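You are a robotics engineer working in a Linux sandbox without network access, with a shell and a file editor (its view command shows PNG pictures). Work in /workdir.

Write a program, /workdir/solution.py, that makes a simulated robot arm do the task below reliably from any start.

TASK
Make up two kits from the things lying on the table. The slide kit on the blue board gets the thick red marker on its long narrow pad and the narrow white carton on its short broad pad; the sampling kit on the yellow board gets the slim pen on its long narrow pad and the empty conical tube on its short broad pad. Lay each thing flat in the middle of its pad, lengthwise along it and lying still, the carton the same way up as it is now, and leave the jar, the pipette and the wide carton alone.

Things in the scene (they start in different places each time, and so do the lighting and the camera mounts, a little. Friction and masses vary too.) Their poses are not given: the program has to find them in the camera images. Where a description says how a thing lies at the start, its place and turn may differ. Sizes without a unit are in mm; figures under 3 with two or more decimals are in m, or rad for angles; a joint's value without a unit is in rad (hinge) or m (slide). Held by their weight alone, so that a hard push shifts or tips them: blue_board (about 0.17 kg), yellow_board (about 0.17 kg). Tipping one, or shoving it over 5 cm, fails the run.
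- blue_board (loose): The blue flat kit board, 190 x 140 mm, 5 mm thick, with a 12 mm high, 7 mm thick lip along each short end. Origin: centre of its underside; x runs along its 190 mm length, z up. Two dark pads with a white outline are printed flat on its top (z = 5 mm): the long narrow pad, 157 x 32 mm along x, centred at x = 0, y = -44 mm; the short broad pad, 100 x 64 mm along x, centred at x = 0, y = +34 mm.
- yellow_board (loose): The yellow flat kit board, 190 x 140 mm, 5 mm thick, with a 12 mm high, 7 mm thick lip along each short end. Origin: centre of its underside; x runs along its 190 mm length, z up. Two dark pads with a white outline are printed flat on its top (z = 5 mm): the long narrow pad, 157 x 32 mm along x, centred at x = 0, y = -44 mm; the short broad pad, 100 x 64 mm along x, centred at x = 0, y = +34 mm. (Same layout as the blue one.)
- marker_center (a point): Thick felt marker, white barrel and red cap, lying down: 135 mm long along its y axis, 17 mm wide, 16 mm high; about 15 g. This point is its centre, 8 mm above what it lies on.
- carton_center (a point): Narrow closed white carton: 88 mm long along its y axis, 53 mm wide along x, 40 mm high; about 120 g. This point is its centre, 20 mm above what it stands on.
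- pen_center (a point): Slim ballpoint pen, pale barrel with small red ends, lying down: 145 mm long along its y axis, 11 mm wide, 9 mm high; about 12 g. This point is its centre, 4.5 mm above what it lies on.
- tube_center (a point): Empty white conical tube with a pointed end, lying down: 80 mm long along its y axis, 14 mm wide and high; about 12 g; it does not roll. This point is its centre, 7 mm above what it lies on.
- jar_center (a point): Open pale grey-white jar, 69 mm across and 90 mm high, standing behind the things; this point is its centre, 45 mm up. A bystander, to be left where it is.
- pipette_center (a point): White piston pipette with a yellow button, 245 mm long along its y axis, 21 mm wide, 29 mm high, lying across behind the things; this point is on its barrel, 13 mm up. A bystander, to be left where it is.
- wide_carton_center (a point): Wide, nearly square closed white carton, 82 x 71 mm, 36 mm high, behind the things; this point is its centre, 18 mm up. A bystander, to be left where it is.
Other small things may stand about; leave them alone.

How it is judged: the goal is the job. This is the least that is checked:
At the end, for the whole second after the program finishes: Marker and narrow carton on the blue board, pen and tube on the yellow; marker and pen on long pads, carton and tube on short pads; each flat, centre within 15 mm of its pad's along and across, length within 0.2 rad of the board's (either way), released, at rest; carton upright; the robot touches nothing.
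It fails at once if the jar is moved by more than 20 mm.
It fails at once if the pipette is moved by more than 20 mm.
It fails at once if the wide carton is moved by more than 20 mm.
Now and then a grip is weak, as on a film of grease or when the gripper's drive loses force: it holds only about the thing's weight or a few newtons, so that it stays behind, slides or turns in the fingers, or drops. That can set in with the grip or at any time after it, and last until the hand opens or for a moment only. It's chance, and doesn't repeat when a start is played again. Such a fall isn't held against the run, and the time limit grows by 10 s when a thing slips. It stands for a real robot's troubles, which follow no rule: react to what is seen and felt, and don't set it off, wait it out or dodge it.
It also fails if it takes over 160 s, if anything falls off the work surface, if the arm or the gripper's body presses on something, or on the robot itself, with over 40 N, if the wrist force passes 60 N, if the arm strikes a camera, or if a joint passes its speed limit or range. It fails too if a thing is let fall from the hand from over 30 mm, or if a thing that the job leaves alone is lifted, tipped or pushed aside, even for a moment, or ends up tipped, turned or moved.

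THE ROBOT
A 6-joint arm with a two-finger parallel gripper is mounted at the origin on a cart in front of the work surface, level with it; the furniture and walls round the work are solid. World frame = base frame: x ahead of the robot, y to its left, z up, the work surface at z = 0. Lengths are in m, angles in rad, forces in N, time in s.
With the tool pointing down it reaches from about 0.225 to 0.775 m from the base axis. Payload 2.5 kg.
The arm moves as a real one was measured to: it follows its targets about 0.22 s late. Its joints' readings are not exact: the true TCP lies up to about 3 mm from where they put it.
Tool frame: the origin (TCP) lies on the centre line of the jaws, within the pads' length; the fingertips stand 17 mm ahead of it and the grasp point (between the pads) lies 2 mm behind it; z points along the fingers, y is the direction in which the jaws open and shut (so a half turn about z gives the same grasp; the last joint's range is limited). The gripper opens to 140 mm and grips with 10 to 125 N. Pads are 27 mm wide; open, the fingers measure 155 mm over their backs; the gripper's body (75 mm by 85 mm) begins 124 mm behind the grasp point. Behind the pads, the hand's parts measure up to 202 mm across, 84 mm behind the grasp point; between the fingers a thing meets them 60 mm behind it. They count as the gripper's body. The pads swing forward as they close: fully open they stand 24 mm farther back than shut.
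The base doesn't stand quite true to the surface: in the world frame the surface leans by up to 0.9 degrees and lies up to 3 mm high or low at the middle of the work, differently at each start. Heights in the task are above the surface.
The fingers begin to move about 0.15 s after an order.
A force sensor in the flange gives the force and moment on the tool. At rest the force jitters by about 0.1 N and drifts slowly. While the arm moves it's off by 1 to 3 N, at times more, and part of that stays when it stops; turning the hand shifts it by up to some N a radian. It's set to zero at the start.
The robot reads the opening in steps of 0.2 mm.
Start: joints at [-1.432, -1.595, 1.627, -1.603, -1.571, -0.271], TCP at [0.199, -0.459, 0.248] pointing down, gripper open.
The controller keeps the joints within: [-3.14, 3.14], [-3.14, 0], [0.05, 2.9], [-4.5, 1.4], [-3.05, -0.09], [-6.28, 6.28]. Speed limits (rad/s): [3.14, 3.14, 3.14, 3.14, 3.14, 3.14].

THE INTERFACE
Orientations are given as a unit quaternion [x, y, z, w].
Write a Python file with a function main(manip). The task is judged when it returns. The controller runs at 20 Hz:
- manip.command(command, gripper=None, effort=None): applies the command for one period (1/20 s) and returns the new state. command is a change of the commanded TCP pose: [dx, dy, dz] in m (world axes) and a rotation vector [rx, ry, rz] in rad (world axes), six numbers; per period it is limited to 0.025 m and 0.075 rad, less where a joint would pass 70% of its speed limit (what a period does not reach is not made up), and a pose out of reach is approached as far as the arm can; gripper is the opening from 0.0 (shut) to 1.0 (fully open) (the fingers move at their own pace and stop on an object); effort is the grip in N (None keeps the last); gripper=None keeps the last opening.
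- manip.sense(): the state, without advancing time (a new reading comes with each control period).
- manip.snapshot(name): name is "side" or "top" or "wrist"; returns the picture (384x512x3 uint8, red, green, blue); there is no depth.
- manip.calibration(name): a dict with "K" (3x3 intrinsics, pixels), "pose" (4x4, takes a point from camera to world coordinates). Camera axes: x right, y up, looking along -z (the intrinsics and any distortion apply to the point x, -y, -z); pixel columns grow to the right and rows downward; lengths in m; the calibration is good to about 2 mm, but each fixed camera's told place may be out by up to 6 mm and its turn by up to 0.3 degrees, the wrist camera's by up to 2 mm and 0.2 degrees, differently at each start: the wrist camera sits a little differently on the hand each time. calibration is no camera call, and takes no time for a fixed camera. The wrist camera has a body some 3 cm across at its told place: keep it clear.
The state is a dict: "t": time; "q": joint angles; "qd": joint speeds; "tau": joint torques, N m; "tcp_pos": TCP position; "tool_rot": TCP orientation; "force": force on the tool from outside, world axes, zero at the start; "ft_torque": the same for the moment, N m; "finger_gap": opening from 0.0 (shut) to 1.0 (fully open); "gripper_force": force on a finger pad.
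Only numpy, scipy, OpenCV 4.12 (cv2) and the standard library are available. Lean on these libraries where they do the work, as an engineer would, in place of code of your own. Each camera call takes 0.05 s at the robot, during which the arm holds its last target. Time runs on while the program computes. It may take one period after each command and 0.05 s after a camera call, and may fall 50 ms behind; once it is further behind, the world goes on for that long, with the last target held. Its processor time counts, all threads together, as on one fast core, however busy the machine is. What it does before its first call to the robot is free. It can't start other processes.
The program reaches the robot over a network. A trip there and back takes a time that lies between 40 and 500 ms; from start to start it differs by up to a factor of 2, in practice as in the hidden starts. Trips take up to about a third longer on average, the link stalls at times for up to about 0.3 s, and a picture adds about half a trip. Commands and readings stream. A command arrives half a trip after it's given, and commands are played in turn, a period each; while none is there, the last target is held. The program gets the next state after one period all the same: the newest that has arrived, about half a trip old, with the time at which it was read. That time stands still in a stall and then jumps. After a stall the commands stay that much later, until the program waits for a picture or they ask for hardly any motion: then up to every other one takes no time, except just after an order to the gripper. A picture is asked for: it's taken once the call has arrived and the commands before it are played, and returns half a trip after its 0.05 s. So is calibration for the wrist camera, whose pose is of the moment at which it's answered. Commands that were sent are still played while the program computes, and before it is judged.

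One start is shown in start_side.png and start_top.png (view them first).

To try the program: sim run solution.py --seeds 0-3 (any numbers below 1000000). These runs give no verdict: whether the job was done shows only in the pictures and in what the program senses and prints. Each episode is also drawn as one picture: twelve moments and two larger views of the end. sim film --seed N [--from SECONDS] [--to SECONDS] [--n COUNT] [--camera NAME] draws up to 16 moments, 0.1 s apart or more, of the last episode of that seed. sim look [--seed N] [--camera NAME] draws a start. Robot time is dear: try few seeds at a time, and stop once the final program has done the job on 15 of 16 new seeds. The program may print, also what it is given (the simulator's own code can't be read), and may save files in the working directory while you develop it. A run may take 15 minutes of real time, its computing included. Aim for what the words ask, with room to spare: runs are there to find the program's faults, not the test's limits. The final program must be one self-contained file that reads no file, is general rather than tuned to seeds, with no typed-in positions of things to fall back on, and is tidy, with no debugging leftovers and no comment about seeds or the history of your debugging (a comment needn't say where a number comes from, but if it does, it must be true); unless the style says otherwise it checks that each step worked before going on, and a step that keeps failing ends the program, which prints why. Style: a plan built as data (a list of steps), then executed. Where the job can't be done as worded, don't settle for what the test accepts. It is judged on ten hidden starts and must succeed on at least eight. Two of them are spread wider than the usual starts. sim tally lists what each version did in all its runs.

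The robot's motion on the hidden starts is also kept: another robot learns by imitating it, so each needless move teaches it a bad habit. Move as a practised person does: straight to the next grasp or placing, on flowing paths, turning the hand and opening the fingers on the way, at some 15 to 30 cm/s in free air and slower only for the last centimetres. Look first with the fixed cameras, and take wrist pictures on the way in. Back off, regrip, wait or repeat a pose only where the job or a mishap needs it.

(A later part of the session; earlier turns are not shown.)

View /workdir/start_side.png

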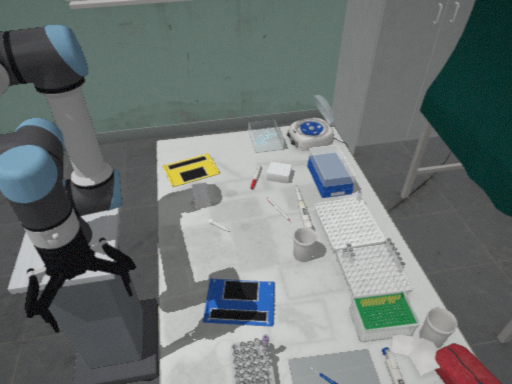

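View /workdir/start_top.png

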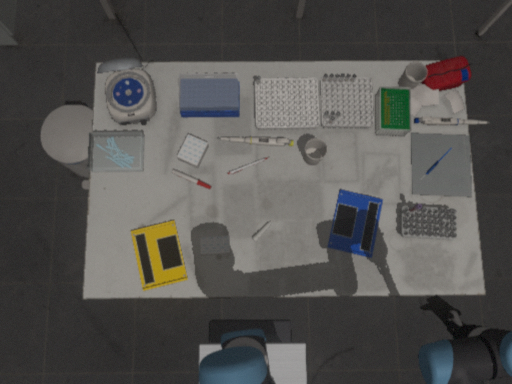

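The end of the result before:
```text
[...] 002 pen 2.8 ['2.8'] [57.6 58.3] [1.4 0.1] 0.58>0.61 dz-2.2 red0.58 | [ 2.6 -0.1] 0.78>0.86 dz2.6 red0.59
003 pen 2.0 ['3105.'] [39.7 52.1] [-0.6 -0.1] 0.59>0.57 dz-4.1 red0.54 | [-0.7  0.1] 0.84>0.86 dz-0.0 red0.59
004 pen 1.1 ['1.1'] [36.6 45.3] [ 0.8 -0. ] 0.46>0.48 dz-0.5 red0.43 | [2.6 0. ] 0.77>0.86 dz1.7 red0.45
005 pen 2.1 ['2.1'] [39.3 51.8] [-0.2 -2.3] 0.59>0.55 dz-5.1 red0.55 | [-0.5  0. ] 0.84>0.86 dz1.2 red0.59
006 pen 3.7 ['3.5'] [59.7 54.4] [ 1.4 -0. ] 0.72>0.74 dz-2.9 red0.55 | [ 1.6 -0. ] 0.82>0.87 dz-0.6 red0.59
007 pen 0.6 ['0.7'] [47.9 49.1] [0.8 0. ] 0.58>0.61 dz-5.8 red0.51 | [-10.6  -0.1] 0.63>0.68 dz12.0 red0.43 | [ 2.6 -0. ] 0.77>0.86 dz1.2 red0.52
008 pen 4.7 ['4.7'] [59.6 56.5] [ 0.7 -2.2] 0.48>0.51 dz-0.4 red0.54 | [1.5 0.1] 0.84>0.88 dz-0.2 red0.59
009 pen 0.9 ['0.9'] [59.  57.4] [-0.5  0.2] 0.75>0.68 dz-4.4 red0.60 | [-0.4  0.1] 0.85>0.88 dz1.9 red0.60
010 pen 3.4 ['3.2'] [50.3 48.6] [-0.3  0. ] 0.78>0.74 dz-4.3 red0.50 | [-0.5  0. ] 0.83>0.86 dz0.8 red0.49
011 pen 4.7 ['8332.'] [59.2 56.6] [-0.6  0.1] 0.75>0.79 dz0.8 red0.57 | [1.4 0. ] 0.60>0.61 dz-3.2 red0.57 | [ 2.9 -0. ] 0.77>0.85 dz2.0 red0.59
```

```bash
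cd /workdir; cat > t3.py <<'E'
import pickle,glob,numpy as np,solution as S,cv2,time
from multiprocessing import Pool
from collections import defaultdict
def one(f):
    r=pickle.load(open(f,'rb'));out=[]
    for F in {x['pic']:x for x in r['fits'] if abs(x['cam'][0,3])>.1 and x['name'] in S.KITS and x['cam'][2,3]<.6}.values():
        k=F['pic'];p=r['pics'][k]
        if p['n']!='wrist' or not p.get('poses') or k+1>=len(r['pics']): continue
        P=r['pics'][k+1]['poses'];n=F['name']
        v=S.View(p['im'],S.Camera(r['wrist']['K'],r['mount']));v=v.masked(1 - cv2.dilate(v.covered(S.hand_solids(p['b']['finger_gap']*.14)), np.ones((5, 5))));v.camera=S.Camera(r['wrist']['K'],F['cam'])
        P=dict(P);P[n]=F['pose'];z=F['pose'][2]
        def find(w,m):
            try: q=S.search_wrist(w,m,F['pose'][:2]+np.array([[-.12],[.15]]),z,P) if hasattr(S,'search_wrist') else S.fit_near(w,m,S.search([w],m,F['pose'][:2]+np.array([[-.12],[.15]]),z)[0][0],.008,.005,.08,m!='carton')
            except S.Failure: return None,0
            return q
        t=time.process_time();w=v.without(S.others(P,n,*S.BOARDS),.001);q,sc=find(w,n)
        ok=q is not None and np.linalg.norm(q[:2]-F['pose'][:2])<.006
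        out.append(('true',n,ok and bool(S.recognised(w,n,q,sc)),round(float(sc),2),f[8:11],k,round(time.process_time()-t,2)))
        w=v.without(S.others(P,*S.BOARDS),.004)
        for m in S.KITS:
            q,sc=find(w,m)
            out.append(('false',m,q is not None and bool(S.recognised(w,m,q,sc)),round(float(sc),2),f[8:11],k))
    return out
R=sum(Pool(4).map(one,sorted(glob.glob('data/run*'))),[])
for n in S.KITS:
    T=[x for x in R if x[:2]==('true',n)];Fa=[x for x in R if x[:2]==('false',n)]
    print(n,'true',len(T),'min',min(x[3] for x in T),'missed',[x[3:6] for x in T if not x[2]],'time',np.mean([x[6] for x in T]).round(2));print('   false',len(Fa),sum(x[2] for x in Fa),sorted([x[3:] for x in Fa if x[2]])[::-1][:14])
E
export OMP_NUM_THREADS=1 OPENBLAS_NUM_THREADS=1; python3 t3.py; sim run dev.py --seeds 32,129,111,65
```

```text
marker true 13 min 0.5 missed [(0.68, '007', 11)] time 0.04
   false 54 0 []
carton true 13 min 0.43 missed [(0.43, '009', 7)] time 0.11
   false 54 7 [(0.65, '006', 3), (0.56, '009', 16), (0.56, '008', 5), (0.55, '011', 11), (0.54, '010', 12), (0.52, '009', 14), (0.5, '010', 8)]
pen true 13 min 0.65 missed [] time 0.03
   false 54 1 [(0.34, '006', 3)]
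tube true 15 min 0.59 missed [(0.6, '008', 15)] time 0.05
   false 54 24 [(0.76, '011', 6), (0.7, '007', 11), (0.65, '007', 12), (0.64, '009', 9), (0.61, '011', 14), (0.6, '010', 3), (0.6, '009', 12), (0.6, '008', 11), (0.58, '011', 3), (0.58, '010', 14), (0.58, '006', 8), (0.56, '007', 5), (0.55, '008', 8), (0.53, '009', 13)]
seed 32: ran (41.58 s, 2.25 s of it while the program computed)
  peaks (forces smoothed over 0.04 s; joint_speed as a share of its limit): {'wrist_N': 4.55, 'joint_speed': 0.38}
  printed:
    Both kits are made up.
    pick carton 4.8-6.5 gap=52.7 tip=12.3 doubt=2.4 at=[  442.7   -35.6    27.  -2557.7     0. ] Fz=4.0
       hand carton [-1.   0.5  0. ] s=0.43
       height blue board [ 472.3 -280.8    4.3 6181.1]
    inspect carton 10.1-10.9 OFF=[-1.7 -1.7 -0.4] 0.009
       height pen [ 600.    30.6    4.7 8340.9]
    pick pen 13.3-14.9 gap=8.1 tip=2.1 doubt=0.6 at=[  600.     30.6    23.4 -4225.4     0. ] Fz=1.3
       hand pen [0.  0.5 0. ] s=0.55
       height yellow board [ 405.4  206.2    3.7 3256.7]
    inspect pen 18.9-19.5 OFF=[-0.6  0.8 -0. ] -0.001
    pick marker 21.5-22.9 gap=14.6 tip=3.6 doubt=0.8 at=[  625.2   235.2    24.8 -2948.7     0. ] Fz=1.2
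       hand marker [-1.   0.5  0. ] s=0.47
    inspect marker 27.8-28.5 OFF=[-0.6 -0.2  0. ] -0.044
    pick tube 31.4-33.0 gap=12.9 tip=5.7 doubt=0.8 at=[  658.   -252.     27.5 -1490.3  -160. ] Fz=1.4
       hand tube [2.5 0.  0. ] s=0.58
    inspect tube 37.9-38.6 OFF=[-0.8 -0.6  0. ] 0.013
    moved: pipette 0.3mm 0.000 (0.54/0.54); wide carton 0.3mm 0.002 (0.57/0.57); jar 0.1mm 0.000 (0.51/0.51); blue board 0.8mm 0.005 (0.68/0.54); yellow board 3.7mm 0.077 (0.79/0.26)
    saved 014_329
seed 129: ran (45.14 s, 2.38 s of it while the program computed)
  peaks (forces smoothed over 0.04 s; joint_speed as a share of its limit): {'wrist_N': 3.05, 'joint_speed': 0.37}
  printed:
    Both kits are made up.
    pick carton 5.1-6.8 gap=52.4 tip=12.2 doubt=2.3 at=[472.  -40.   26.9 -20.1   0. ] Fz=2.5
       hand carton [ 0.5  0.  -7. ] s=0.37
       height blue board [ 472.  -344.5    2.3  239.7]
    inspect carton 10.4-11.1 OFF=[ 1.2 -0.1 -0.2] -0.002
       height pen [ 636.2 -218.5    2.7 2255.4]
    pick pen 13.5-15.6 gap=7.4 tip=2.1 doubt=0.5 at=[ 623.6 -203.    21.5 -886.2    0. ] Fz=1.6
       hand pen [ 1.  -0.5  0. ] s=0.58
       height yellow board [ 431.1  369.4    4.8 3058.7]
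    inspect pen 21.2-21.9 OFF=[0.1 1.2 0. ] -0.020
    pick marker 24.5-26.1 gap=14.4 tip=3.5 doubt=0.8 at=[  638.7   167.2    24.4 -1462.4     0. ] Fz=1.5
       hand marker [0.5 0.5 0. ] s=0.56
    inspect marker 31.4-32.1 OFF=[-1.   0.1 -0.2] 0.022
    pick tube 34.9-36.6 gap=12.6 tip=3.0 doubt=0.8 at=[  696.2   -95.4    22.9 -1784.9     0. ] Fz=1.4
       hand tube [-1.   0.5  0. ] s=0.67
    inspect tube 41.2-41.9 OFF=[ 0.9 -0.4 -0.1] 0.029
    moved: pipette 0.0mm 0.000 (0.67/0.67); wide carton 0.2mm 0.004 (0.68/0.68); jar 0.2mm 0.000 (0.55/0.55); blue board 0.7mm 0.013 (0.68/0.47); yellow board 0.5mm 0.005 (0.80/0.40)
    saved 013_294
seed 111: ran (42.46 s, 2.33 s of it while the program computed)
  peaks (forces smoothed over 0.04 s; joint_speed as a share of its limit): {'wrist_N': 3.99, 'joint_speed': 0.4}
  printed:
    Both kits are made up.
    pick carton 5.8-7.4 gap=52.4 tip=12.7 doubt=2.7 at=[  571.6   199.1    27.4 -2320.2     0. ] Fz=1.7
       hand carton [-1.5  0.   0. ] s=0.31
       height blue board [492.4 390.1   3.4 104. ]
    inspect carton 11.0-11.6 OFF=[-2.2 -1.2  0.1] 0.008
       height pen [541.1 -10.    4.5  35.7]
    pick pen 14.3-15.8 gap=8.2 tip=2.1 doubt=0.6 at=[  541.1   -10.     23.3 -3105.9     0. ] Fz=2.1
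       hand pen [ 0.  -0.5  0. ] s=0.46
       height yellow board [ 633.7 -282.1    7.6 3437.3]
    inspect pen 19.9-20.5 OFF=[ 0.3 -0.3 -0.9] -0.004
    pick tube 23.3-24.8 gap=12.4 tip=3.0 doubt=0.8 at=[  670.3   -41.8    26.1 -4201.3     0. ] Fz=1.2
       hand tube [2. 0. 0.] s=0.63
    inspect tube 29.2-29.8 OFF=[-0.8 -0.3  0.2] -0.019
    pick marker 32.2-33.7 gap=14.4 tip=3.9 doubt=1.1 at=[  465.3  -204.6    26.4 -1470.2     0. ] Fz=2.3
       hand marker [0. 0. 0.] s=0.53
    inspect marker 38.8-39.4 OFF=[ 0.1 -0.2  0.2] -0.020
    moved: pipette 2.4mm 0.045 (0.57/0.71); wide carton 3.6mm 0.004 (0.65/0.47); jar 5.9mm 0.000 (0.40/0.61); blue board 2.4mm 0.034 (0.78/0.32); yellow board 0.0mm 0.000 (0.81/0.80)
    saved 012_761
seed 65: ran (51.38 s, 2.52 s of it while the program computed)
  peaks (forces smoothed over 0.04 s; joint_speed as a share of its limit): {'wrist_N': 3.46, 'joint_speed': 0.41}
  printed:
    inspect: the tube lies off the middle of its pad
    Both kits are made up.
    pick carton 5.0-6.7 gap=52.4 tip=12.1 doubt=2.2 at=[ 572.2   10.5   26.8 -847.9    0. ] Fz=2.4
       hand carton [-0.5  0.   0. ] s=0.45
       height blue board [ 637.9 -243.5    3.4 6129.3]
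    inspect carton 10.7-11.4 OFF=[ 0.8  0.6 -0.3] 0.000
       height pen [ 619.9   91.9    1.6 3024.1]
    pick pen 14.0-15.4 gap=8.1 tip=2.1 doubt=0.6 at=[ 619.9   91.9   20.6 -117.5    0. ] Fz=1.6
       hand pen [ 0.  -0.5  0. ] s=0.55
       height yellow board [ 431.1  388.3    2.  2872.6]
    inspect pen 19.5-20.2 OFF=[ 0.1  0.5 -0.4] -0.003
    pick marker 23.1-24.7 gap=14.3 tip=3.4 doubt=0.6 at=[ 478.3   68.8   23.  1305.3    0. ] Fz=2.4
       hand marker [-1.  0.  0.] s=0.55
    inspect marker 29.5-30.2 OFF=[-0.   0.1  0.2] 0.006
    pick tube 35.3-36.9 gap=12.4 tip=3.3 doubt=1.1 at=[  425.4   -63.8    23.6 -1569.1     0. ] Fz=1.9
       hand tube [ 6.  -0.5  0. ] s=0.40
    inspect tube 41.6-42.2 OFF=[-13.2   0.4   0.2] -0.084
    pick tube 43.3-44.9 gap=12.4 tip=7.7 doubt=0.6 at=[ 434.3  350.    26.6 -287.6    0. ] Fz=1.8
       hand tube [ 0.  -0.5  0. ] s=0.60
    inspect tube 47.4-48.0 OFF=[0.2 0.5 0.2] -0.023
    moved: pipette 0.2mm 0.001 (0.63/0.62); wide carton 0.1mm 0.001 (0.68/0.68); jar 0.2mm 0.000 (0.61/0.61); blue board 0.4mm 0.000 (0.77/0.52); yellow board 0.6mm 0.009 (0.82/0.45)
    saved 015_342
seed 32 drawn, picture: /workdir/pics/film_18_32.png
seed 65 drawn, picture: /workdir/pics/film_18_65.png
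seed 111 drawn, picture: /workdir/pics/film_18_111.png
seed 129 drawn, picture: /workdir/pics/film_18_129.png
4 run
```

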